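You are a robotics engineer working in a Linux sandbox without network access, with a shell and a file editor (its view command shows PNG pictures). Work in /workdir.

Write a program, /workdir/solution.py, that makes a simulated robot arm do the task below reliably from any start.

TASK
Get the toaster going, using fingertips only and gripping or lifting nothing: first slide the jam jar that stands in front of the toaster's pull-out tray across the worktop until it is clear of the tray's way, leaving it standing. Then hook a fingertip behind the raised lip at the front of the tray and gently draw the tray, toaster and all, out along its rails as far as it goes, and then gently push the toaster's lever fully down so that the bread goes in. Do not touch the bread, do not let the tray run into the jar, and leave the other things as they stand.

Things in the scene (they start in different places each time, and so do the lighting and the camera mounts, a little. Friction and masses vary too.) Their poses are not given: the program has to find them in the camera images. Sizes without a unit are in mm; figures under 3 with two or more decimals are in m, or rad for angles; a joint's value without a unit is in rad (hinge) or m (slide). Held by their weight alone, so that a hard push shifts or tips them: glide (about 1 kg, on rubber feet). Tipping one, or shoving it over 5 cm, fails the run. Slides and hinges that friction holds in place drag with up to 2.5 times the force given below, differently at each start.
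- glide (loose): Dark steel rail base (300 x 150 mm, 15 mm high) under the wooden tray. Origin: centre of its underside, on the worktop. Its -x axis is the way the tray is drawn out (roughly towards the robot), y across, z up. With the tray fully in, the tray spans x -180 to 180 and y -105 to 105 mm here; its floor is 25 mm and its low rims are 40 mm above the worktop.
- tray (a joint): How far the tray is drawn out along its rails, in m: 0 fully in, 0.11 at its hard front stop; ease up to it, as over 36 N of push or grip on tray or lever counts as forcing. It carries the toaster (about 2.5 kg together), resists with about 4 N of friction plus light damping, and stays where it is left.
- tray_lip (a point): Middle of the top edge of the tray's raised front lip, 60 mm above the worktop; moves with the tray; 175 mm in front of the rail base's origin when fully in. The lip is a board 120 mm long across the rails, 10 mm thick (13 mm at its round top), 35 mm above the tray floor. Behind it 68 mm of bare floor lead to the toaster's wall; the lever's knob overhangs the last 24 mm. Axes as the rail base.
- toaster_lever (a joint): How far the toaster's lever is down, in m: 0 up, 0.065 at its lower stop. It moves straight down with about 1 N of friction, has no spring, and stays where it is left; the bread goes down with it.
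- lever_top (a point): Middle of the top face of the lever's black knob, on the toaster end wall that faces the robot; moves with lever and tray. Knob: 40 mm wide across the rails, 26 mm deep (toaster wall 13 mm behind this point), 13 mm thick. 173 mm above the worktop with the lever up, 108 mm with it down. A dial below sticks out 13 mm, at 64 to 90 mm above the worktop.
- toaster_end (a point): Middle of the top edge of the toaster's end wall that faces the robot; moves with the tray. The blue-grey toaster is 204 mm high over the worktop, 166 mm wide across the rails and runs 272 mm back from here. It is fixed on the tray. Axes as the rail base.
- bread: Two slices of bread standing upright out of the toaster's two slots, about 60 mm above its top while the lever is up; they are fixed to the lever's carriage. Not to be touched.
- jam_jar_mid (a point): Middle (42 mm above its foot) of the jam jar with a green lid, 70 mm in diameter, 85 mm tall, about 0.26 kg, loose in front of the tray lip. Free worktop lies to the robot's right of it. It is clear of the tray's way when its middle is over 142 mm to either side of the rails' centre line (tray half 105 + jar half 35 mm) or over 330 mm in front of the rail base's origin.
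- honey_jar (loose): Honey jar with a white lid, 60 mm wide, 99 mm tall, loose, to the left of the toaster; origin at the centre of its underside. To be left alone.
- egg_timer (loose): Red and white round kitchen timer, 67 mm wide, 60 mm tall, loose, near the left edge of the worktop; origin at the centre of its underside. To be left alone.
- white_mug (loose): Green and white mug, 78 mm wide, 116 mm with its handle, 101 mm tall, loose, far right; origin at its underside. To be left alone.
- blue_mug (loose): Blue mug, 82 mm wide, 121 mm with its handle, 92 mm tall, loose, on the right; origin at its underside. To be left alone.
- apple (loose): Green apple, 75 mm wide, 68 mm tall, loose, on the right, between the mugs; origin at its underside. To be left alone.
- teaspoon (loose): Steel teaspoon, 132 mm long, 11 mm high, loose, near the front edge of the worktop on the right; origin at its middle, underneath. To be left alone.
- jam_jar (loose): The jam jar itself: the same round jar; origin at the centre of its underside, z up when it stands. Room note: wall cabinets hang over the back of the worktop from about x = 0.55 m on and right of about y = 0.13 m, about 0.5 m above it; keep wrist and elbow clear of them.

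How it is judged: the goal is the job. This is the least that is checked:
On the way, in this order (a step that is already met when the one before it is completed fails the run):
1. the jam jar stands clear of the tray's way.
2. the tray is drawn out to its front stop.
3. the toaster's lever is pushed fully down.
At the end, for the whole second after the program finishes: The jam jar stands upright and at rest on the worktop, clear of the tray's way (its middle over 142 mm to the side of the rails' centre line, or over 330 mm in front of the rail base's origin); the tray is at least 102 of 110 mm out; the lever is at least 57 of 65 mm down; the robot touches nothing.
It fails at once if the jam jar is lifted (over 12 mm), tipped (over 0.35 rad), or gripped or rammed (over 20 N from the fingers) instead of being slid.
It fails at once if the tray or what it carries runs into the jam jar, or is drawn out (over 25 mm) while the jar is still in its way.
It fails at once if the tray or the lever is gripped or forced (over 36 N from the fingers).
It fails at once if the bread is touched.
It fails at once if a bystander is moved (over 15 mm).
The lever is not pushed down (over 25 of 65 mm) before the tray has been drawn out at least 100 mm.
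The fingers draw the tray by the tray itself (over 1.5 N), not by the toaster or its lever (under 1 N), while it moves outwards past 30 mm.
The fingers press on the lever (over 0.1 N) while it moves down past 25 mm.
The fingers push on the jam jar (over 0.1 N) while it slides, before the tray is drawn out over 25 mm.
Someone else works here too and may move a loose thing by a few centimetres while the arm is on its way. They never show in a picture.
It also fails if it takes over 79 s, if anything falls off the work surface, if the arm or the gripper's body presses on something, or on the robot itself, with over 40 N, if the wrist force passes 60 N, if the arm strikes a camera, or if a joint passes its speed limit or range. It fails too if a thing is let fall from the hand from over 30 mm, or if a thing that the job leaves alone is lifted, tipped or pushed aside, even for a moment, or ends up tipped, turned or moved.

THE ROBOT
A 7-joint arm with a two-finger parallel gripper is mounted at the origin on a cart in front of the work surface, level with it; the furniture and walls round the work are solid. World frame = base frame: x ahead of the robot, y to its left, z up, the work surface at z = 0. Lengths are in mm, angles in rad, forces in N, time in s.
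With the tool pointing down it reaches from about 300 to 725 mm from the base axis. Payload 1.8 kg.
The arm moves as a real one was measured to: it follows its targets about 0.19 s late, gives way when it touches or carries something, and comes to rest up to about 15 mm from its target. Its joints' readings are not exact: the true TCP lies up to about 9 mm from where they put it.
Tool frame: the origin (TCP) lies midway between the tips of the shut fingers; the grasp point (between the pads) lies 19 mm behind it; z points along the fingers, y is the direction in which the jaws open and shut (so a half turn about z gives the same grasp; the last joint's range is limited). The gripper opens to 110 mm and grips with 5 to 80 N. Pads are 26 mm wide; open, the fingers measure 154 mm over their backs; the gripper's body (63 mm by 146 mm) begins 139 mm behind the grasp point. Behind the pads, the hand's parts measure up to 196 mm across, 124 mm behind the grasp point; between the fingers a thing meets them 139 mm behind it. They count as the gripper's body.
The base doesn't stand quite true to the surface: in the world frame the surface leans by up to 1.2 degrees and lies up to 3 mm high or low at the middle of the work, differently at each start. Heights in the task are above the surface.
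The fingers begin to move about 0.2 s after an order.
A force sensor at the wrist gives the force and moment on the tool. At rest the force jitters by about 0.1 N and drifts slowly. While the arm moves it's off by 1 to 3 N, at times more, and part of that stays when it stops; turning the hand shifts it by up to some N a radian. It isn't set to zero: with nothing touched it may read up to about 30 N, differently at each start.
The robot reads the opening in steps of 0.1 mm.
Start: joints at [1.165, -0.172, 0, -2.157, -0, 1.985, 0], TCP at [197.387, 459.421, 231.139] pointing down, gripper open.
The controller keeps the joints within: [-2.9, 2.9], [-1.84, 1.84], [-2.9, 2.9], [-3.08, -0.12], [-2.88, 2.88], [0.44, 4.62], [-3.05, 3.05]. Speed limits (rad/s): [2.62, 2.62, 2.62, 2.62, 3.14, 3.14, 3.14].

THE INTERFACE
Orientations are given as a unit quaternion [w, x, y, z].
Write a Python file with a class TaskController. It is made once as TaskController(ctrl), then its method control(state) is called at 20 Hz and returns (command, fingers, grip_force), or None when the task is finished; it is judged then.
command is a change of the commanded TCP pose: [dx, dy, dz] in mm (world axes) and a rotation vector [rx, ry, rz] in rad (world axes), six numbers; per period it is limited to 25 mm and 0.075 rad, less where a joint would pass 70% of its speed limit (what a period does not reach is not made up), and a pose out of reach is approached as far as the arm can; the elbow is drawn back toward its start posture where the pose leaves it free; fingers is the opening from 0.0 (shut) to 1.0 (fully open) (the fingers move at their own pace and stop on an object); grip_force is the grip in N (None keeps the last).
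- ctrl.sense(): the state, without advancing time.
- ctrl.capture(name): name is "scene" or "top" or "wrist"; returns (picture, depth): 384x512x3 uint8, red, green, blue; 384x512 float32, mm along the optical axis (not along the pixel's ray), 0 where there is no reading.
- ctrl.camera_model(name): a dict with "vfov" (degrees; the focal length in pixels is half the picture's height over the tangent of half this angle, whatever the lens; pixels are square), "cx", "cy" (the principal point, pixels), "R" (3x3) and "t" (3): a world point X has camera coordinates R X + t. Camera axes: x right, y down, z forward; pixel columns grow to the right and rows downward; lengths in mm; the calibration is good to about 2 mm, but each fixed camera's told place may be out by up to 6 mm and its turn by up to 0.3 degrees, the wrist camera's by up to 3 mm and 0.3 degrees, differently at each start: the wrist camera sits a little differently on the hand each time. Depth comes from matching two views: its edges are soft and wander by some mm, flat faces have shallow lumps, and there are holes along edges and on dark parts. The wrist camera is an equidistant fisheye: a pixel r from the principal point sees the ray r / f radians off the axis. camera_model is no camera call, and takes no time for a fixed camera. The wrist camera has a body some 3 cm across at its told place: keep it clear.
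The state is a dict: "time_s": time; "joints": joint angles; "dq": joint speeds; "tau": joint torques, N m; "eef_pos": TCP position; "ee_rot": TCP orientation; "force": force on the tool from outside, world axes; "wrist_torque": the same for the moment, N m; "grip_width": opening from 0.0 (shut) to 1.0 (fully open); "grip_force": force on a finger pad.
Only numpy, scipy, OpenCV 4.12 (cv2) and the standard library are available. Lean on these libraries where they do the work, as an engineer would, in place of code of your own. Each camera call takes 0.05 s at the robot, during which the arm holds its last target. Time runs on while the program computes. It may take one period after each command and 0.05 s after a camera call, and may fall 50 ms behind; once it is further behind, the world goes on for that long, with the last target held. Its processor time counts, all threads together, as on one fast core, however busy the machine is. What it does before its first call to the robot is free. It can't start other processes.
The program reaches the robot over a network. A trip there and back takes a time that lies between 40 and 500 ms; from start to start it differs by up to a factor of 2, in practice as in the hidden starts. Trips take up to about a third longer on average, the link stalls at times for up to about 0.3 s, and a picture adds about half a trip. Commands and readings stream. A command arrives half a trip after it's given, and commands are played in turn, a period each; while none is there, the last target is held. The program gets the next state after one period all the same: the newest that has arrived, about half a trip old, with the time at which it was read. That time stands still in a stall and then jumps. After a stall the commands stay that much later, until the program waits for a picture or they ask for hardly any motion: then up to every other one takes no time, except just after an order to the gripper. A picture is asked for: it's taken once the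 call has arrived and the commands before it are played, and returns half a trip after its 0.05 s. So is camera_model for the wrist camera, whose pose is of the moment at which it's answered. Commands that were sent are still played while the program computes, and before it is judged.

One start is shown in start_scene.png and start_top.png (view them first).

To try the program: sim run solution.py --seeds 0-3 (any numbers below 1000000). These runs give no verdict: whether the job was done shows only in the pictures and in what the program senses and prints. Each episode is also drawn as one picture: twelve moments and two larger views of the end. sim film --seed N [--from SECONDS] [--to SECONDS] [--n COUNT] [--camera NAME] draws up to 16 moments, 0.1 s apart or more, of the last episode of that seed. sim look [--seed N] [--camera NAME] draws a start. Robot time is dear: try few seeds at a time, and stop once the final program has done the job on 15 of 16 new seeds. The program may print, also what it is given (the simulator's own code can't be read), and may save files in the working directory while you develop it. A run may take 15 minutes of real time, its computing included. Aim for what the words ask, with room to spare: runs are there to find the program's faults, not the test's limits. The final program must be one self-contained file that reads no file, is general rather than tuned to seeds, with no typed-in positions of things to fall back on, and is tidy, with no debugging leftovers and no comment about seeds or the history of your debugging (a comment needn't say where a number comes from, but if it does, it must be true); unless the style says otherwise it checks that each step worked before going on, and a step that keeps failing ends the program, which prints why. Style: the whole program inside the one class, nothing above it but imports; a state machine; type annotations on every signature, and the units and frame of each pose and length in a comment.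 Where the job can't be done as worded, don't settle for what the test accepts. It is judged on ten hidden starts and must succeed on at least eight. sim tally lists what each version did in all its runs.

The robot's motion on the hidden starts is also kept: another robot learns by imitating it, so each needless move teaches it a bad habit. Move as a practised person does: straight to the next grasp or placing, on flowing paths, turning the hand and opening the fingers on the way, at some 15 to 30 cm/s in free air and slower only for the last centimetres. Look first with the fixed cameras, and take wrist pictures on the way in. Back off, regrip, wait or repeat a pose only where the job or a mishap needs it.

View /workdir/start_scene.png

View /workdir/start_top.png

```bash
cd /workdir; ls -la; sim --help; sim run --help; sim look --help; sim film --help; nproc; python3 -V; python3 -c "import matplotlib; print(matplotlib.__version__)"
```

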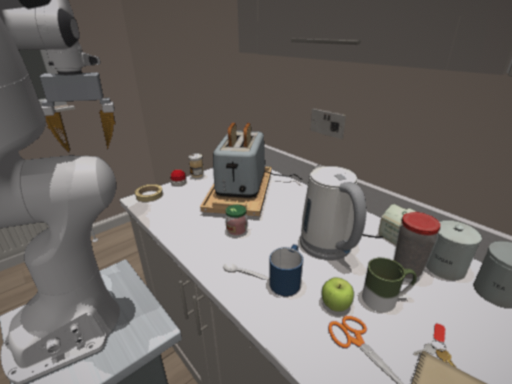

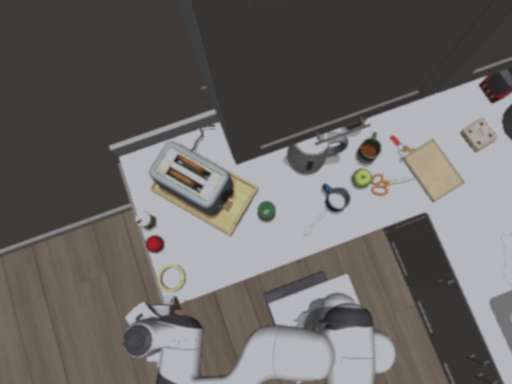

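```text
total 432
drwxr-xr-x  3 agent agent   4096 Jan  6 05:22 .
drwxr-xr-x 23 root  root    4096 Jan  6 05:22 ..
drwxr-xr-x  2 agent agent   4096 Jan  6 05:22 pics
-rw-r--r--  1 agent agent 208642 Jan  1  1970 start_scene.png
-rw-r--r--  1 agent agent 219429 Jan  1  1970 start_top.png
usage: sim [-h] {run,look,film,tally} ...

positional arguments:
  {run,look,film,tally}

options:
  -h, --help            show this help message and exit
usage: sim run [-h] [--seeds SEEDS] [--film] program

positional arguments:
  program

options:
  -h, --help     show this help message and exit
  --seeds SEEDS
  --film
usage: sim look [-h] [--seed SEED] [--camera CAMERA]

options:
  -h, --help       show this help message and exit
  --seed SEED
  --camera CAMERA
usage: sim film [-h] [--seed SEED] [--from START] [--to STOP] [--n N]
                [--camera CAMERA]

options:
  -h, --help       show this help message and exit
  --seed SEED
  --from START
  --to STOP
  --n N
  --camera CAMERA
4
Python 3.13.15
Traceback (most recent call last):
  File "<string>", line 1, in <module>
    import matplotlib; print(matplotlib.__version__)
    ^^^^^^^^^^^^^^^^^
ModuleNotFoundError: No module named 'matplotlib'
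```

```bash
cd /workdir; mkdir -p data; cat > probe.py <<'E'
import numpy as np, pickle, time, os
class TaskController:
    def __init__(s, ctrl):
        s.c=ctrl
    def control(s, st):
        d={'st':st}
        for n in ['scene','top','wrist']:
            d[n]=s.c.capture(n); d[n+'_m']=s.c.camera_model(n)
            print(n, s.c.sense()['time_s'], d[n+'_m'])
        print(st)
        k=len([f for f in os.listdir('/workdir/data') if f.startswith('p')])
        pickle.dump(d,open('/workdir/data/p%d_%d.pkl'%(k,int(abs(st['force'][0])*1000)),'wb'))
        return None
E
sim run probe.py --seeds 0-5; ls data pics; python3 -c "import cv2,scipy;print(cv2.__version__,scipy.__version__)"
```

```text
seed 0: ran (1.77 s)
  peaks (forces smoothed over 0.04 s; joint_speed as a share of its limit): {'wrist_N': 0.03, 'joint_speed': 0.0}
  printed:
    scene 0.1083 {'vfov': 63.72389152053841, 'cx': 253.23684904181297, 'cy': 191.22324345774496, 'R': array([[ 0.74830333, -0.66231268, -0.03720262],
           [-0.32302486, -0.31483268, -0.89248827],
           [ 0.5793937 ,  0.67986932, -0.44953381]]), 't': array([-369.00726319,  300.85300715,  699.83500515])}
    top 0.2417 {'vfov': 46.48459097836716, 'cx': 263.1790298305158, 'cy': 187.53391242788987, 'R': array([[-0.28334893, -0.95897348, -0.00912373],
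           [-0.93919457,  0.279404  , -0.19961706],
           [ 0.19397668, -0.04799233, -0.97983151]]), 't': array([ 206.15411979,  525.48432974, 1615.72486019])}
    wrist 0.4333 {'vfov': 65.70646984690485, 'cx': 256.1437161311342, 'cy': 194.25130153546382, 'R': array([[ 9.18142613e-01, -3.96250100e-01, -3.42810847e-05],
           [-3.86497577e-01, -8.95564320e-01,  2.20418176e-01],
           [-8.73714252e-02, -2.02362070e-01, -9.75405468e-01]]), 't': array([  2.73823478, 459.01695375, 568.74225089])}
    {'time_s': 0.0, 'joints': array([ 1.16498973e+00, -1.72456050e-01, -5.59575852e-04, -2.15575740e+00,
            2.87122359e-08,  1.98526009e+00,  1.91565393e-05]), 'dq': array([-0.0025565 , -0.00101986, -0.00197409, -0.00059165,  0.00111985,
            0.00372197,  0.00063   ]), 'tau': array([-6.90936062e-02, -2.70776697e+01, -2.00739292e-01,  2.48212685e+01,
            7.53315590e-01,  2.53432285e+00, -4.82797063e-03]), 'eef_pos': array([197.86005099, 459.83498014, 231.9749192 ]), 'ee_rot': array([-5.78649737e-04,  8.35249297e-01,  5.49870577e-01,  7.91590951e-04]), 'force': array([  5.76749126,  11.19020026, -18.75028808]), 'wrist_torque': array([ 0.26393294, -0.35265017, -0.13100417]), 'grip_force': 0.0, 'grip_width': 0.9995294117647058}
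seed 1: ran (1.81 s)
  peaks (forces smoothed over 0.04 s; joint_speed as a share of its limit): {'wrist_N': 0.03, 'joint_speed': 0.0}
  printed:
    scene 0.1083 {'vfov': 63.72389152053841, 'cx': 253.23684904181297, 'cy': 191.22324345774496, 'R': array([[ 0.74978005, -0.66151523, -0.01508241],
           [-0.31857437, -0.34091547, -0.8844699 ],
           [ 0.57994848,  0.66796276, -0.46635342]]), 't': array([-383.19686171,  311.76159021,  677.98862853])}
    top 0.2583 {'vfov': 46.48459097836716, 'cx': 263.1790298305158, 'cy': 187.53391242788987, 'R': array([[-0.01792692, -0.99795678,  0.06132616],
           [-0.98726565,  0.00797139, -0.15888045],
           [ 0.15806696, -0.06339345, -0.98539135]]), 't': array([  39.45780176,  528.99634502, 1628.1621578 ])}
    wrist 0.4833 {'vfov': 65.70646984690485, 'cx': 256.1437161311342, 'cy': 194.25130153546382, 'R': array([[ 9.18148092e-01, -3.96237404e-01, -3.20138716e-05],
           [-3.86485100e-01, -8.95568186e-01,  2.20424345e-01],
           [-8.73690408e-02, -2.02369819e-01, -9.75404074e-01]]), 't': array([  2.73700965, 459.01770331, 568.74232861])}
    {'time_s': 0.0, 'joints': array([ 1.16500225e+00, -1.72428308e-01, -5.62828727e-04, -2.15576406e+00,
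            3.53337769e-06,  1.98529750e+00, -5.15916370e-06]), 'dq': array([-2.17464807e-03, -3.06087190e-05,  2.82473723e-03,  1.80254223e-03,
            1.70502017e-03,  1.36673113e-03,  1.04165084e-03]), 'tau': array([-3.52195348e-01, -2.65505589e+01, -5.32331581e-01,  2.49423451e+01,
            7.48320603e-01,  2.59210518e+00, -5.38891499e-03]), 'eef_pos': array([197.85772222, 459.8440159 , 231.96119608]), 'ee_rot': array([-5.81037192e-04,  8.35240437e-01,  5.49884031e-01,  7.91819022e-04]), 'force': array([  1.69543765, -10.59302238,  -4.83299388]), 'wrist_torque': array([-0.11574382,  0.03473423, -0.13155804]), 'grip_force': 0.0, 'grip_width': 0.9995294117647058}
seed 2: ran (1.82 s)
  peaks (forces smoothed over 0.04 s; joint_speed as a share of its limit): {'wrist_N': 0.04, 'joint_speed': 0.0}
  printed:
    scene 0.2083 {'vfov': 63.72389152053841, 'cx': 253.23684904181297, 'cy': 191.22324345774496, 'R': array([[ 0.75355656, -0.65737486, -0.00328613],
           [-0.30014244, -0.33960086, -0.89139541],
           [ 0.58486496,  0.67270316, -0.45321455]]), 't': array([-381.12452283,  283.88753596,  703.52403725])}
    top 0.3333 {'vfov': 46.48459097836716, 'cx': 263.1790298305158, 'cy': 187.53391242788987, 'R': array([[-0.0291689 , -0.99895279,  0.0352492 ],
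           [-0.98049486,  0.02173717, -0.19533902],
           [ 0.19436824, -0.04025948, -0.98010212]]), 't': array([  51.25337491,  545.42803886, 1637.65814031])}
    wrist 0.5 {'vfov': 65.70646984690485, 'cx': 256.1437161311342, 'cy': 194.25130153546382, 'R': array([[ 9.18137805e-01, -3.96261239e-01, -3.66128679e-05],
           [-3.86507884e-01, -8.95559636e-01,  2.20419131e-01],
           [-8.73763468e-02, -2.02360986e-01, -9.75405252e-01]]), 't': array([  2.73711383, 459.01150401, 568.74738254])}
    {'time_s': 0.0, 'joints': array([ 1.16501872e+00, -1.72448654e-01, -5.81098014e-04, -2.15576007e+00,
           -9.99557702e-06,  1.98529886e+00,  3.15991563e-06]), 'dq': array([ 0.00154128,  0.00107175,  0.00154888, -0.00208017,  0.00125991,
            0.00028863,  0.00018928]), 'tau': array([ 1.39323833e-03, -2.71951863e+01, -1.24105407e-01,  2.47938877e+01,
            7.57977961e-01,  2.52206616e+00, -1.22155241e-02]), 'eef_pos': array([197.86332637, 459.84620977, 231.97338947]), 'ee_rot': array([-5.84244538e-04,  8.35241640e-01,  5.49882181e-01,  8.05088765e-04]), 'force': array([ -0.43028094,  -4.09820009, -16.07105167]), 'wrist_torque': array([ 0.15178629,  0.21925912, -0.06115789]), 'grip_force': 0.0, 'grip_width': 0.9995294117647058}
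seed 3: ran (1.69 s)
  peaks (forces smoothed over 0.04 s; joint_speed as a share of its limit): {'wrist_N': 0.04, 'joint_speed': 0.0}
  printed:
    scene 0.1 {'vfov': 63.72389152053841, 'cx': 253.23684904181297, 'cy': 191.22324345774496, 'R': array([[ 0.77239335, -0.63414291,  0.03565517],
           [-0.25496972, -0.36099262, -0.89703666],
           [ 0.58172069,  0.68377416, -0.44051553]]), 't': array([-377.71445482,  280.19420171,  691.26642963])}
    top 0.2167 {'vfov': 46.48459097836716, 'cx': 263.1790298305158, 'cy': 187.53391242788987, 'R': array([[-0.01319505, -0.99875736,  0.04805862],
           [-0.9797549 ,  0.00331198, -0.20017336],
           [ 0.19976545, -0.04972696, -0.97858111]]), 't': array([  39.77822168,  540.6514253 , 1625.75654964])}
    wrist 0.375 {'vfov': 65.70646984690485, 'cx': 256.1437161311342, 'cy': 194.25130153546382, 'R': array([[ 9.18079948e-01, -3.96395264e-01, -6.06565947e-05],
           [-3.86633453e-01, -8.95504622e-01,  2.20422421e-01],
           [-8.74287220e-02, -2.02341953e-01, -9.75404507e-01]]), 't': array([  2.74656274, 459.01143991, 568.74469274])}
    {'time_s': 0.0, 'joints': array([ 1.16499955e+00, -1.72451080e-01, -7.34002951e-04, -2.15576277e+00,
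            2.02453191e-05,  1.98528073e+00,  7.04212351e-06]), 'dq': array([ 3.80769699e-04,  1.28192835e-03, -7.17410799e-04, -1.53778511e-03,
           -1.98766391e-05, -2.05800680e-03, -7.82611752e-05]), 'tau': array([ 5.17352738e-01, -2.71600723e+01,  4.78623845e-01,  2.47911390e+01,
            7.89562240e-01,  2.52707719e+00, -6.29960203e-03]), 'eef_pos': array([197.92824459, 459.81041053, 231.97170878]), 'ee_rot': array([-6.01637161e-04,  8.35292743e-01,  5.49804564e-01,  7.82616524e-04]), 'force': array([ 5.25905817, -0.06024109,  0.41476851]), 'wrist_torque': array([-9.45674211e-05, -7.26256427e-02, -4.00772019e-02]), 'grip_force': 0.0, 'grip_width': 0.9995294117647058}
seed 4: ran (1.7 s)
  peaks (forces smoothed over 0.04 s; joint_speed as a share of its limit): {'wrist_N': 0.03, 'joint_speed': 0.0}
  printed:
    scene 0.1 {'vfov': 63.72389152053841, 'cx': 253.23684904181297, 'cy': 191.22324345774496, 'R': array([[ 0.74896758, -0.66259982, -0.00300852],
           [-0.32998371, -0.369051  , -0.86885679],
           [ 0.57459405,  0.65173832, -0.49505438]]), 't': array([-381.87526798,  305.82389382,  697.53802389])}
    top 0.225 {'vfov': 46.48459097836716, 'cx': 263.1790298305158, 'cy': 187.53391242788987, 'R': array([[-0.33771356, -0.9412462 ,  0.0022678 ],
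           [-0.92313659,  0.33074364, -0.19602928],
           [ 0.18376176, -0.06829523, -0.98059542]]), 't': array([ 216.27215853,  523.31222776, 1613.34227162])}
    wrist 0.3833 {'vfov': 65.70646984690485, 'cx': 256.1437161311342, 'cy': 194.25130153546382, 'R': array([[ 9.18147915e-01, -3.96237813e-01, -3.21871068e-05],
           [-3.86485431e-01, -8.95567954e-01,  2.20424709e-01],
           [-8.73694303e-02, -2.02370047e-01, -9.75403992e-01]]), 't': array([  2.7376419 , 459.01818965, 568.74255886])}
    {'time_s': 0.0, 'joints': array([ 1.16500488e+00, -1.72427990e-01, -5.58135086e-04, -2.15574482e+00,
            6.07591280e-06,  1.98528990e+00, -1.97956760e-05]), 'dq': array([-0.00074514, -0.00137211, -0.00135874,  0.00017899,  0.00073283,
           -0.00056575,  0.0001686 ]), 'tau': array([-2.05350895e-01, -2.65544089e+01, -3.71711772e-01,  2.49390125e+01,
            7.50130264e-01,  2.59956669e+00, -1.44404383e-02]), 'eef_pos': array([197.85598306, 459.85077968, 231.96947176]), 'ee_rot': array([-5.84781617e-04,  8.35234694e-01,  5.49892744e-01,  7.96128610e-04]), 'force': array([-13.04427463,  -1.05543273,  -3.96613975]), 'wrist_torque': array([ 0.02100927,  0.39842579, -0.14046304]), 'grip_force': 0.0, 'grip_width': 0.9995294117647058}
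seed 5: ran (1.86 s)
  peaks (forces smoothed over 0.04 s; joint_speed as a share of its limit): {'wrist_N': 0.03, 'joint_speed': 0.0}
  printed:
    scene 0.0917 {'vfov': 63.72389152053841, 'cx': 253.23684904181297, 'cy': 191.22324345774496, 'R': array([[ 0.7382673 , -0.67406006, -0.02458535],
           [-0.30283676, -0.29867359, -0.90503259],
           [ 0.60270332,  0.67560131, -0.42463111]]), 't': array([-372.75680372,  322.81249696,  660.70534288])}
    top 0.375 {'vfov': 46.48459097836716, 'cx': 263.1790298305158, 'cy': 187.53391242788987, 'R': array([[-0.30296238, -0.95280795, -0.01925644],
           [-0.93183769,  0.30040834, -0.20355186],
           [ 0.19973062, -0.04372467, -0.97887478]]), 't': array([ 198.61056551,  516.43846991, 1634.39695174])}
    wrist 0.5333 {'vfov': 65.70646984690485, 'cx': 256.1437161311342, 'cy': 194.25130153546382, 'R': array([[ 9.18145634e-01, -3.96243100e-01, -3.30656336e-05],
           [-3.86490921e-01, -8.95566989e-01,  2.20419000e-01],
           [-8.73691205e-02, -2.02363963e-01, -9.75405282e-01]]), 't': array([  2.73617741, 459.01150969, 568.74627249])}
    {'time_s': 0.0, 'joints': array([ 1.16500765e+00, -1.72462795e-01, -5.67637028e-04, -2.15578077e+00,
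            8.42621687e-06,  1.98526548e+00, -2.37968863e-05]), 'dq': array([-0.00135503, -0.00167015,  0.00082238,  0.00042778,  0.00103522,
           -0.00342969, -0.0012916 ]), 'tau': array([-1.26683271e-01, -2.72452685e+01, -2.73020742e-01,  2.47737198e+01,
            7.44585601e-01,  2.51607986e+00, -1.58793518e-03]), 'eef_pos': array([197.85021576, 459.83114399, 231.96770749]), 'ee_rot': array([-5.79336917e-04,  8.35235675e-01,  5.49891278e-01,  7.84410524e-04]), 'force': array([  2.60439595, -13.1778177 ,  -2.56086111]), 'wrist_torque': array([-0.77555867, -0.26118921,  0.56869661]), 'grip_force': 0.0, 'grip_width': 0.9995294117647058}
6 run
data:
p0_5259.pkl
p1_5767.pkl
p2_430.pkl
p3_1695.pkl
p4_13044.pkl
p5_2604.pkl

pics:
4.12.0 1.16.1
```

```bash
cd /workdir; cat > v.py <<'E'
import pickle,glob,numpy as np,cv2
fs=sorted(glob.glob('data/p*.pkl'))
def cloud(d,n):
    im,z=d[n];m=d[n+'_m'];f=192/np.tan(np.radians(m['vfov'])/2)
    v,u=np.mgrid[:384,:512];x=(u-m['cx'])/f;y=(v-m['cy'])/f
    if n=='wrist':
        r=np.hypot(x,y)+1e-9;k=np.tan(r)/r;x=x*k;y=y*k
    P=np.stack([x*z,y*z,z],-1)
    return (P-m['t'])@m['R'],z>0
if __name__=='__main__':
  for n in ['scene','top','wrist']:
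    ims=[pickle.load(open(f,'rb'))[n][0][...,::-1] for f in fs]
    cv2.imwrite('m_%s.png'%n,np.vstack([np.hstack(ims[:3]),np.hstack(ims[3:6])]))
  d=pickle.load(open(fs[1],'rb'))
  o=[]
  for n in ['scene','top','wrist']:
    P,ok=cloud(d,n);h=cv2.applyColorMap(np.clip((P[...,2]+20)/280*255,0,255).astype(np.uint8),cv2.COLORMAP_TURBO);h[~ok]=0
    o.append(np.vstack([d[n][0][...,::-1],h]))
  cv2.imwrite('m_h.png',np.hstack(o))
E
python3 v.py
```

View /workdir/m_top.png

View /workdir/m_scene.png

View /workdir/m_h.png

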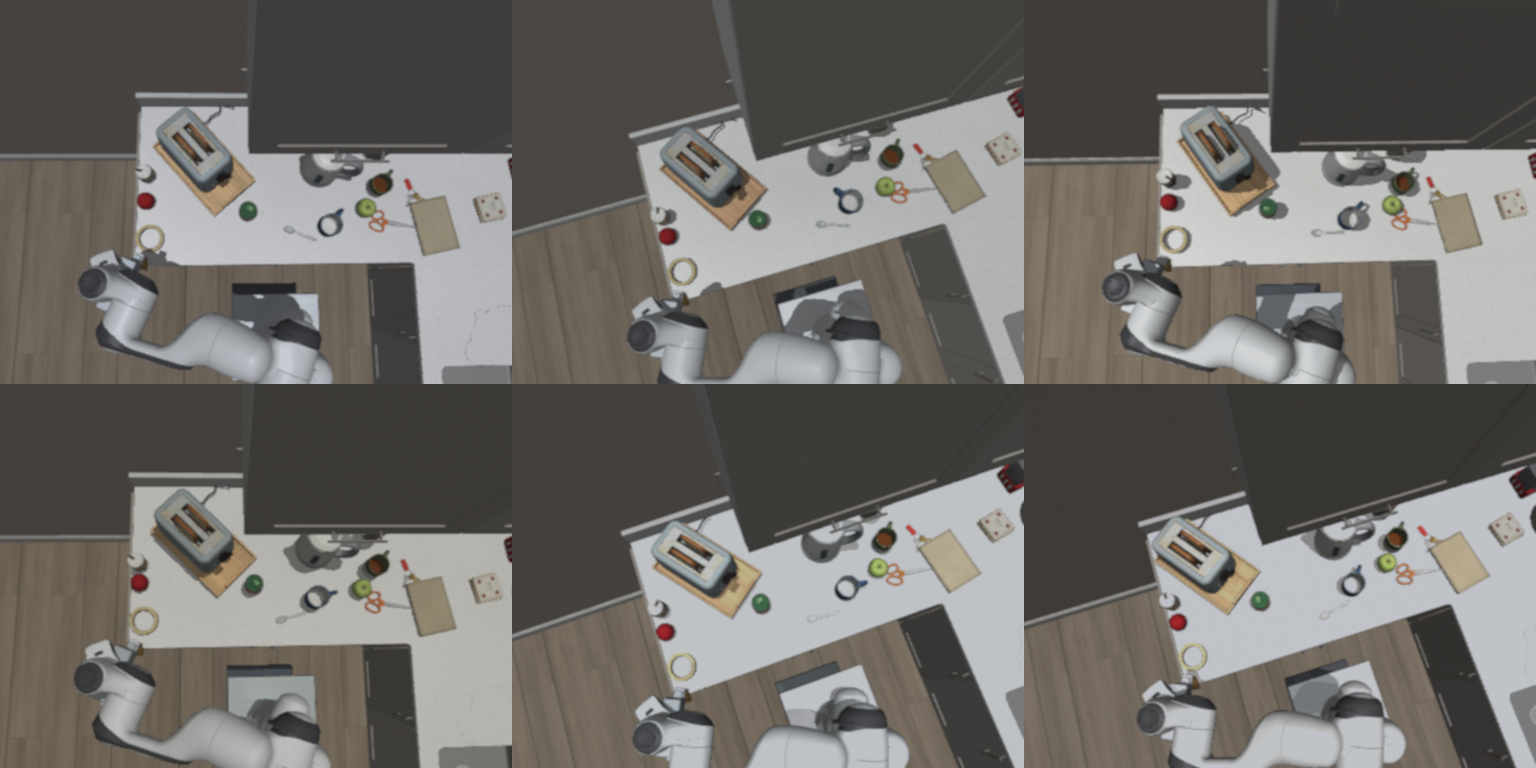

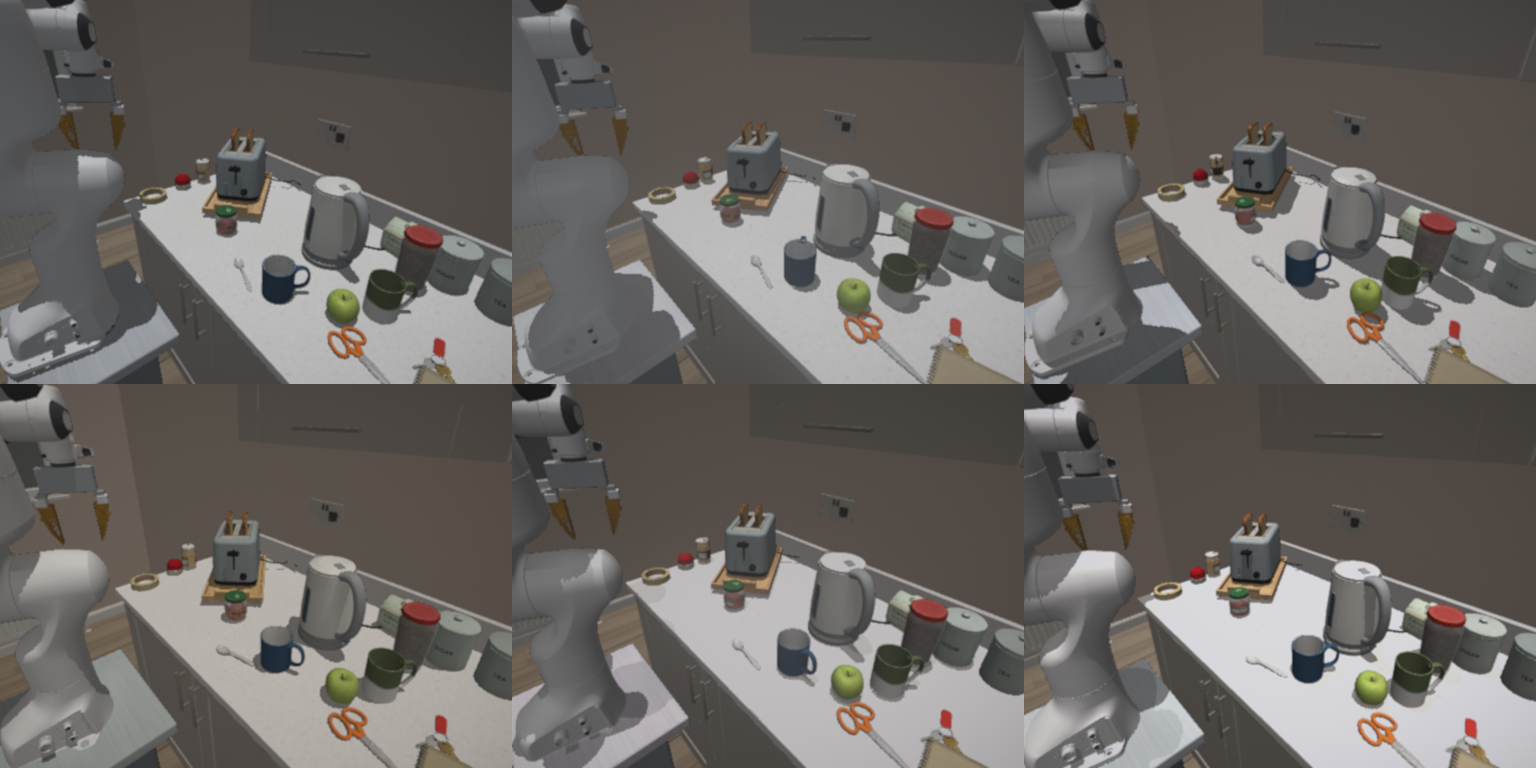

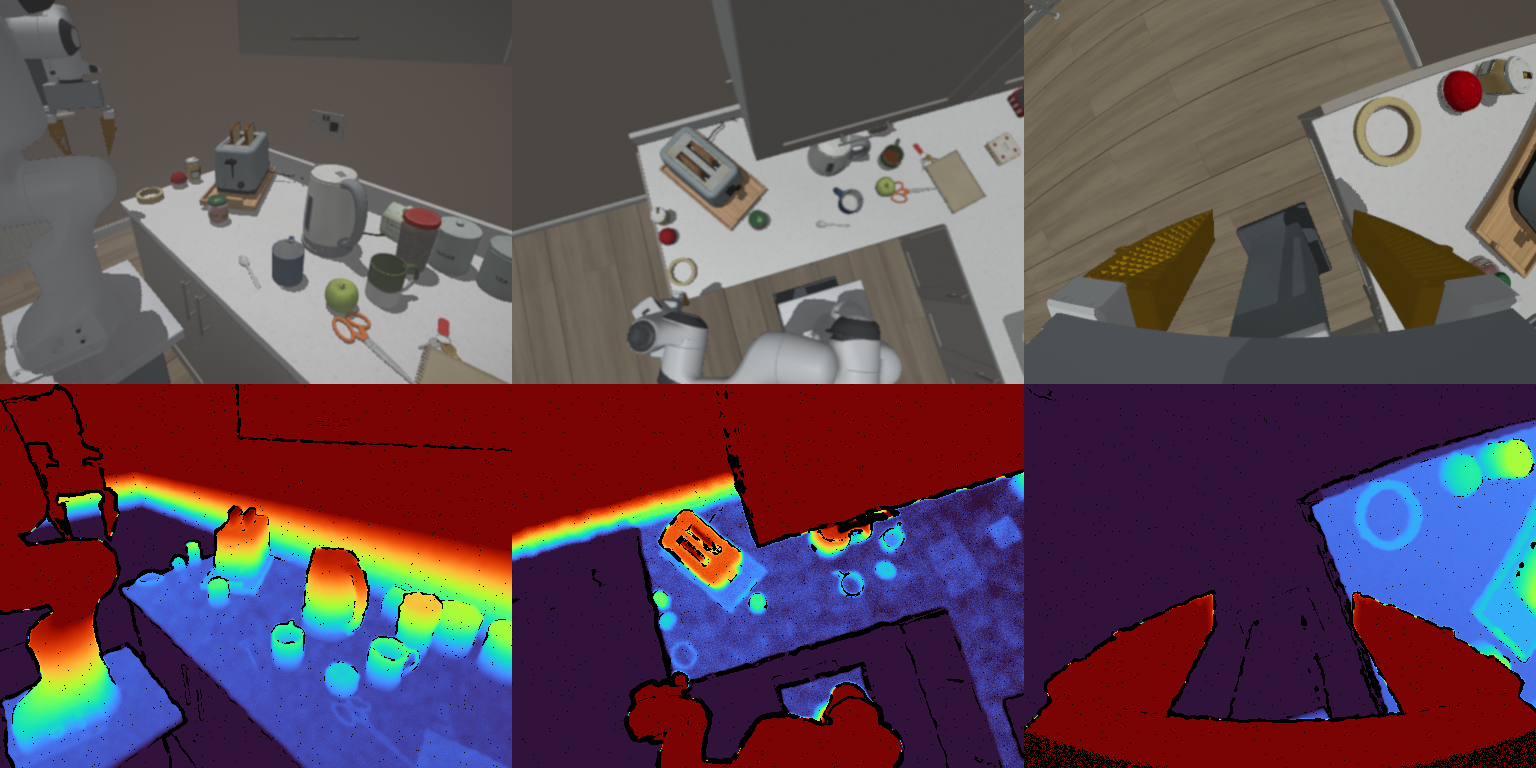

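```bash
cd /workdir; cat > v2.py <<'E'
from v import *
from scipy.spatial.transform import Rotation as Rot
rows=[]
for f in fs:
    d=pickle.load(open(f,'rb'))
    m=d['top_m'];fo=192/np.tan(np.radians(m['vfov'])/2)
    X,Y=np.mgrid[850:200:-1.25,550:-250:-1.25]
    P=np.stack([X,Y,X*0+40],-1)@m['R'].T+m['t']
    im=cv2.remap(d['top'][0][...,::-1],(P[...,0]/P[...,2]*fo+m['cx']).astype('f4'),(P[...,1]/P[...,2]*fo+m['cy']).astype('f4'),cv2.INTER_CUBIC)
    for x in range(200,851,100): cv2.line(im,(0,int((850-x)/1.25)),(640,int((850-x)/1.25)),(0,255,255),1); cv2.putText(im,str(x),(0,int((850-x)/1.25)),0,.4,(0,255,255))
    for y in range(-200,551,100): cv2.line(im,(int((550-y)/1.25),0),(int((550-y)/1.25),520),(0,255,255),1); cv2.putText(im,str(y),(int((550-y)/1.25),10),0,.4,(0,255,255))
    rows.append(im)
cv2.imwrite('o.png',np.vstack([np.hstack(rows[:3]),np.hstack(rows[3:])]))
st=d['st'];R=Rot.from_quat(st['ee_rot'],scalar_first=True).as_matrix();m=d['wrist_m']
print(R);c=-m['R'].T@m['t'];print('cam in tool',R.T@(c-st['eef_pos']));print(R.T@m['R'].T)
for n in['scene','top']: m=d[n+'_m'];print(n,-m['R'].T@m['t'])
P,ok=cloud(d,'wrist');Q=(P[ok]-st['eef_pos'])@R
for z in range(-170,6,10):
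    s=(Q[:,2]>z)&(Q[:,2]<z+10)&(abs(Q[:,0])<60)&(Q[:,1]>0)
    if s.sum()>3:print(z,s.sum(),np.percentile(Q[s,0],[2,98]).round(1),np.percentile(Q[s,1],[2,98]).round(1))
cv2.imwrite('z.png',np.hstack([cv2.resize(d['scene'][0][30:170,20:160,::-1],None,fx=5,fy=5,interpolation=cv2.INTER_CUBIC),cv2.resize(d['scene'][0][110:250,170:310,::-1],None,fx=5,fy=5,interpolation=cv2.INTER_CUBIC)]))
E
python3 v2.py
```

View /workdir/o.png

View /workdir/z.png

```text
[[ 3.95237935e-01  9.18578533e-01  6.73190672e-04]
 [ 9.18576715e-01 -3.95238495e-01  1.83044673e-03]
 [ 1.94747994e-03 -1.05084710e-04 -9.99998098e-01]]
cam in tool [  72.92978199   -2.11555618 -221.47381256]
[[-1.09376542e-03 -9.74973595e-01 -2.22317998e-01]
 [ 9.99999399e-01 -1.08287777e-03 -1.70870245e-04]
 [-7.41492409e-05 -2.22318051e-01  9.74974194e-01]]
scene [ -25.25565686 -601.21830029  563.54751372]
top [ 214.96923735  105.5587785  1708.81649602]
-170 5045 [24.9 27. ] [ 1.  68.2]
-160 348 [18.  25.2] [ 1.9 81.9]
-150 627 [10.8 17.6] [16.8 96.6]
-140 971 [ 4.7 16.5] [49.9 95.9]
-130 1759 [-1.9 16.3] [55.5 94.2]
-120 984 [-7.1 15.3] [54.6 95.4]
-110 1022 [-9.9 14.4] [54.8 96.5]
-100 873 [-9.6 14.4] [54.7 92.6]
-90 737 [-10.6  14.4] [54.9 93.1]
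-80 607 [-14.8  14.4] [54.9 96.6]
-70 475 [-15.5  14.2] [54.8 89.2]
-60 428 [-17.2  14.4] [54.8 88.9]
-50 325 [-14.2  14.3] [54.7 86.7]
-40 258 [-20.9  13.9] [54.9 85.4]
-30 222 [-22.   13.8] [54.6 89.4]
-20 164 [-13.   13.5] [55.1 81.7]
-10 73 [-28.5  13.4] [55.6 91.2]
0 32 [-38.9  11.4] [57.1 96.3]
```

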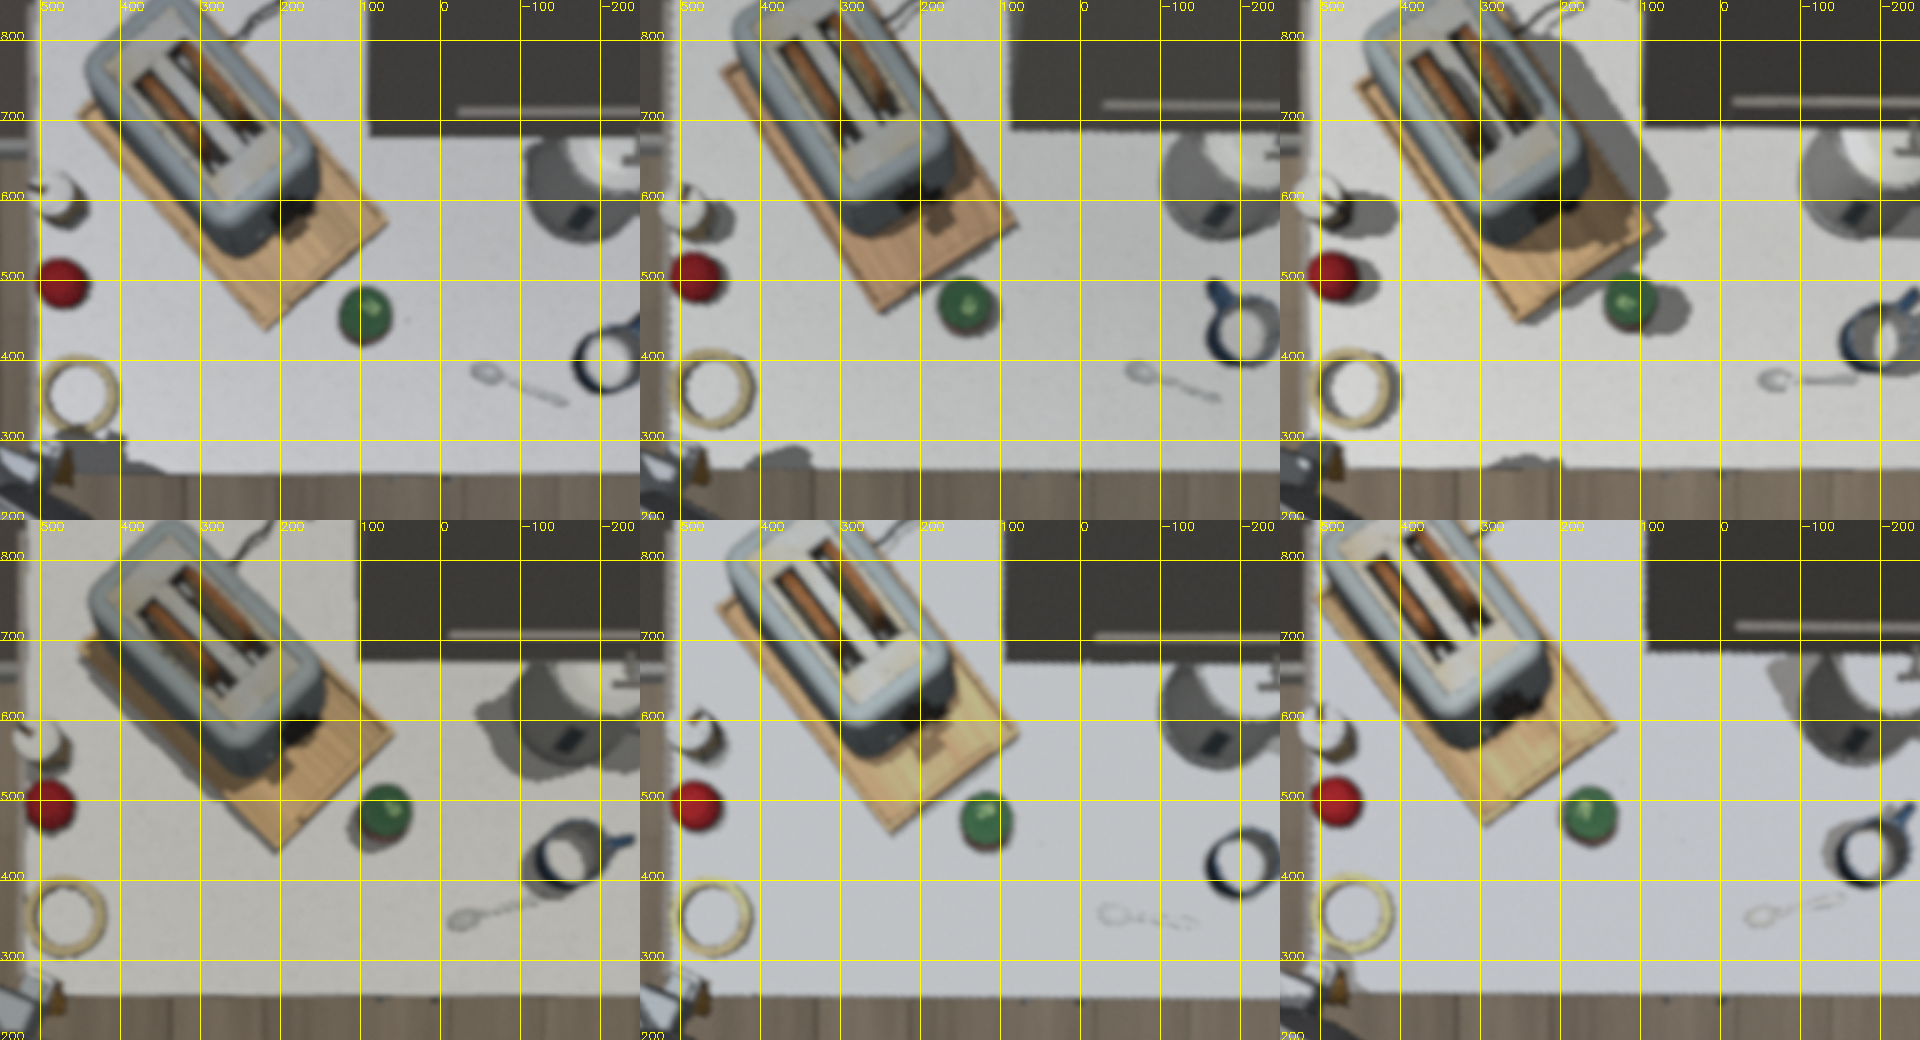

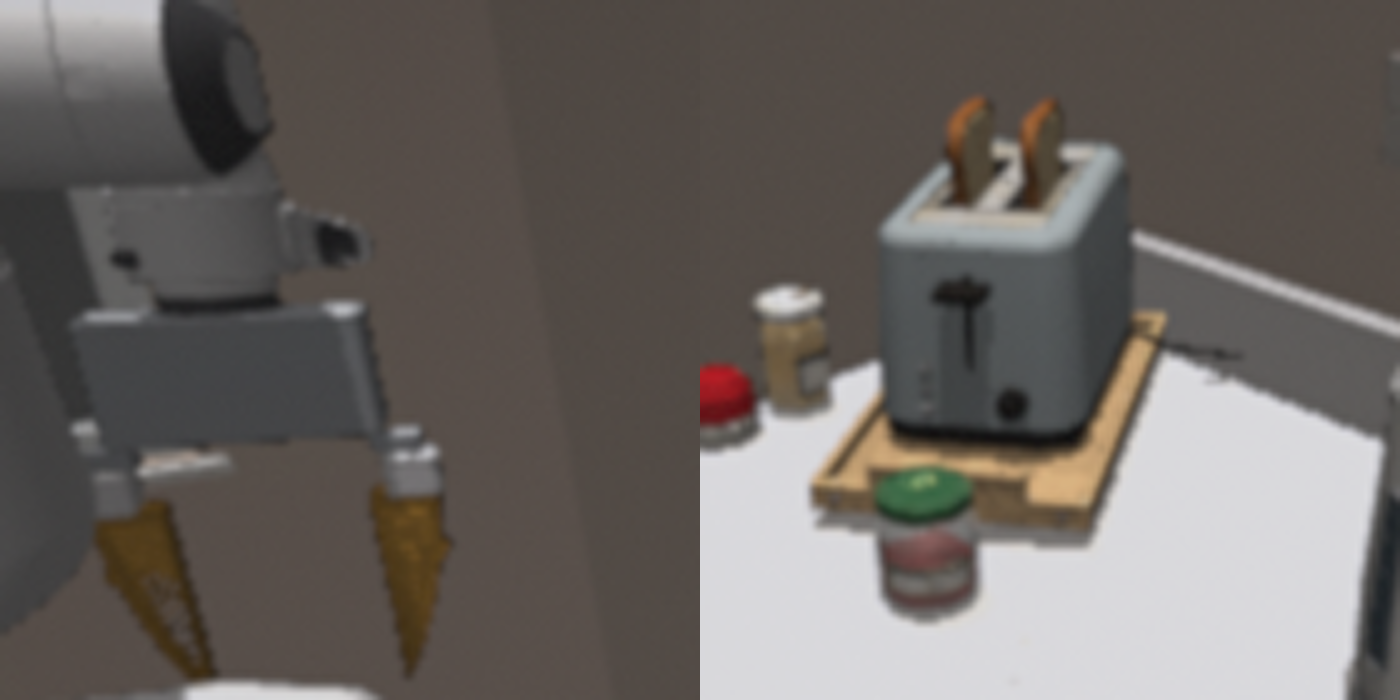

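```bash
cd /workdir; cat > v3.py <<'E'
from v import *
import time
from scipy.spatial.transform import Rotation as Rot
from scipy import ndimage as ndi
def fk(q):
    a=[0,0,0,82.5,-82.5,0,88];d=[333,0,316,0,384,0,0];al=np.array([0,-1,1,1,-1,1,1])*np.pi/2
    T=np.eye(4);o=[]
    for i in range(7):
        c,s=np.cos(al[i]),np.sin(al[i]);C,S=np.cos(q[i]),np.sin(q[i])
        T=T@np.array([[C,-S,0,a[i]],[S*c,C*c,-s,-s*d[i]],[S*s,C*s,c,c*d[i]],[0,0,0,1]]);o.append(T)
    return o
if __name__=='__main__':
  d=pickle.load(open(fs[1],'rb'));print([T[:3,3].round() for T in fk(d['st']['joints'])])
  for f in fs:
    d=pickle.load(open(f,'rb'))
    for n in ['top','scene']:
        P,ok=cloud(d,n);hsv=cv2.cvtColor(d[n][0],cv2.COLOR_RGB2HSV)
        reg=ok&(P[...,0]>280)&(P[...,0]<900)&(abs(P[...,1]-100)<450)
        Q=P[reg&(abs(P[...,2])<30)&(hsv[...,1]<40)];w=np.ones(len(Q),bool)
        for t in(12,8,6):
            A=np.c_[Q[:,:2]-[500,100],np.ones(len(Q))];c=np.linalg.lstsq(A[w],Q[w,2],rcond=None)[0];w=abs(A@c-Q[:,2])<t
        h=P[...,2]-((P[...,:2]-[500,100])@c[:2]+c[2])
        g=reg&(hsv[...,0]>50)&(hsv[...,0]<90)&(hsv[...,1]>70)&(h>50)&(h<110)
        print(n,np.degrees(c[:2]).round(2),c[2].round(1),(A@c-Q[:,2])[w].std().round(1),'jar',g.sum(),np.median(P[g],0).round(),np.median(h[g]).round(),np.percentile(hsv[g],[5,50,95],axis=0).tolist())
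        if n=='top':
            m=reg&(h>180)&(h<280);L,k=ndi.label(ndi.binary_closing(m,iterations=2))
            for i in range(1,k+1):
                s=(L==i)&m&(h<220)
                if s.sum()>200: print('   ',s.sum(),np.round(np.hstack(cv2.minAreaRect(P[s][:,:2].astype('f4'))),1))
  d=pickle.load(open(fs[1],'rb'))
  cv2.imwrite('z.png',cv2.resize(d['wrist'][0][180:384,:,::-1],None,fx=3,fy=3,interpolation=cv2.INTER_CUBIC))
  st=d['st'];R=Rot.from_quat(st['ee_rot'],scalar_first=True).as_matrix()
  P,ok=cloud(d,'wrist');Q=(P[ok]-st['eef_pos'])@R
  for z in range(-150,6,8):
    s=(Q[:,2]>z)&(Q[:,2]<z+8)&(abs(Q[:,0]-14)<4)&(Q[:,1]>0)
    if s.sum()>3:print(z,s.sum(),np.percentile(Q[s,0],[50]).round(1),np.percentile(Q[s,1],[2,98]).round(1))
E
python3 v3.py
```

```text
[array([  0.,   0., 333.]), array([  0.,   0., 333.]), array([-21., -50., 644.]), array([ 11.,  25., 658.]), array([163., 378., 580.]), array([163., 378., 580.]), array([198., 459., 580.])]
top [1.19 0.06] -0.2 3.2 jar 169 [451.  93.  78.] 80.0 [[56.0, 73.0, 79.0], [68.0, 90.0, 83.0], [69.0, 103.0, 119.19999999999999]]
    516 [893.4 329.7 439.4  21.1  88.8]
    2265 [662.8 282.2 259.8 153.7  41.6]
    245 [ 579.8 -209.4  198.2   56.8   78.3]
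scene [1.36 0.07] -7.2 2.1 jar 157 [453.  97.  75.] 83.0 [[55.0, 74.8, 49.6], [66.0, 96.0, 84.0], [68.0, 110.19999999999999, 110.59999999999997]]
top [0.23 0.61] -0.7 3.2 jar 190 [466. 145.  85.] 85.0 [[55.45, 73.0, 78.0], [67.0, 88.5, 82.0], [68.0, 101.0, 121.0]]
    2235 [695.7 283.  266.  150.   33. ]
    246 [ 590.7 -206.4  193.6   57.6   79.7]
scene [-0.3   0.85] 8.5 2.0 jar 34 [469. 144.  96.] 87.0 [[63.65, 71.0, 89.65], [66.0, 73.5, 93.0], [67.35, 77.35, 95.0]]
top [0.43 0.94] 2.1 3.2 jar 185 [470. 111.  84.] 82.0 [[55.0, 76.0, 83.0], [66.0, 90.0, 88.0], [68.0, 104.0, 129.79999999999998]]
    2221 [679.7 289.  265.4 150.8  34.9]
    273 [ 591.  -203.5  195.3   61.4   79.7]
scene [0.29 1.  ] 0.2 2.0 jar 142 [460. 111.  81.] 80.0 [[53.1, 77.05, 54.0], [66.0, 99.0, 84.0], [68.0, 109.0, 112.84999999999997]]
top [-0.82  0.13] -1.4 3.2 jar 175 [481.  70.  81.] 83.0 [[54.0, 77.0, 77.7], [65.0, 88.0, 81.0], [67.0, 101.0, 116.0]]
    216 [894.6 449.6 200.7  10.7  89.6]
    2326 [663.9 279.9 265.4 151.7  46.3]
    247 [ 584.8 -194.9  198.2   57.    80.3]
scene [-0.76  0.16] 2.0 2.0 jar 165 [483.  54.  85.] 82.0 [[54.0, 79.0, 55.2], [64.0, 93.0, 80.0], [66.0, 108.0, 93.79999999999998]]
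top [-0.61 -0.08] -2.6 3.2 jar 175 [471. 118.  80.] 83.0 [[55.0, 72.7, 95.4], [67.0, 93.0, 101.0], [68.0, 106.0, 131.0]]
    492 [895.4 313.7 401.8  13.3  88.9]
    2309 [692.  287.  262.7 150.3  36.1]
    221 [ 584.9 -158.3  125.3   43.6   67.2]
scene [-0.71 -0.29] 4.9 2.1 jar 64 [473. 121.  87.] 82.0 [[54.15, 71.0, 92.0], [64.0, 74.0, 95.0], [65.0, 81.0, 121.69999999999999]]
top [-0.05  0.9 ] -6.8 3.2 jar 168 [475. 160.  78.] 84.0 [[54.0, 73.0, 93.0], [66.0, 90.5, 101.0], [68.0, 105.0, 139.95000000000002]]
    2164 [700.1 340.  267.  156.3  34.5]
    229 [ 586.3 -207.8  192.    53.7   81.5]
scene [-0.08  0.85] -1.4 1.9 jar 142 [475. 154.  84.] 84.0 [[54.0, 78.0, 58.1], [65.0, 96.5, 104.0], [67.0, 110.0, 127.84999999999997]]
-150 679 [11.9] [43.2 93.6]
-142 648 [13.] [66.9 94. ]
-134 549 [12.9] [66.5 94.7]
-126 577 [11.4] [55.5 92.8]
-118 538 [10.9] [55.2 92. ]
-110 485 [11.] [54.9 90.8]
-102 433 [11.2] [55.  89.2]
-94 357 [11.1] [55.1 89.9]
-86 287 [10.8] [55.1 91.3]
-78 229 [10.8] [54.3 85.5]
-70 173 [10.6] [54.4 83.3]
-62 127 [10.8] [54.5 79.5]
-54 85 [10.6] [54.4 77.5]
-46 62 [10.6] [55.1 74.9]
-38 43 [10.8] [54.5 74.6]
-30 42 [10.8] [54.1 66.9]
-22 35 [10.7] [54.4 64.8]
-14 13 [10.8] [54.6 59.1]
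```

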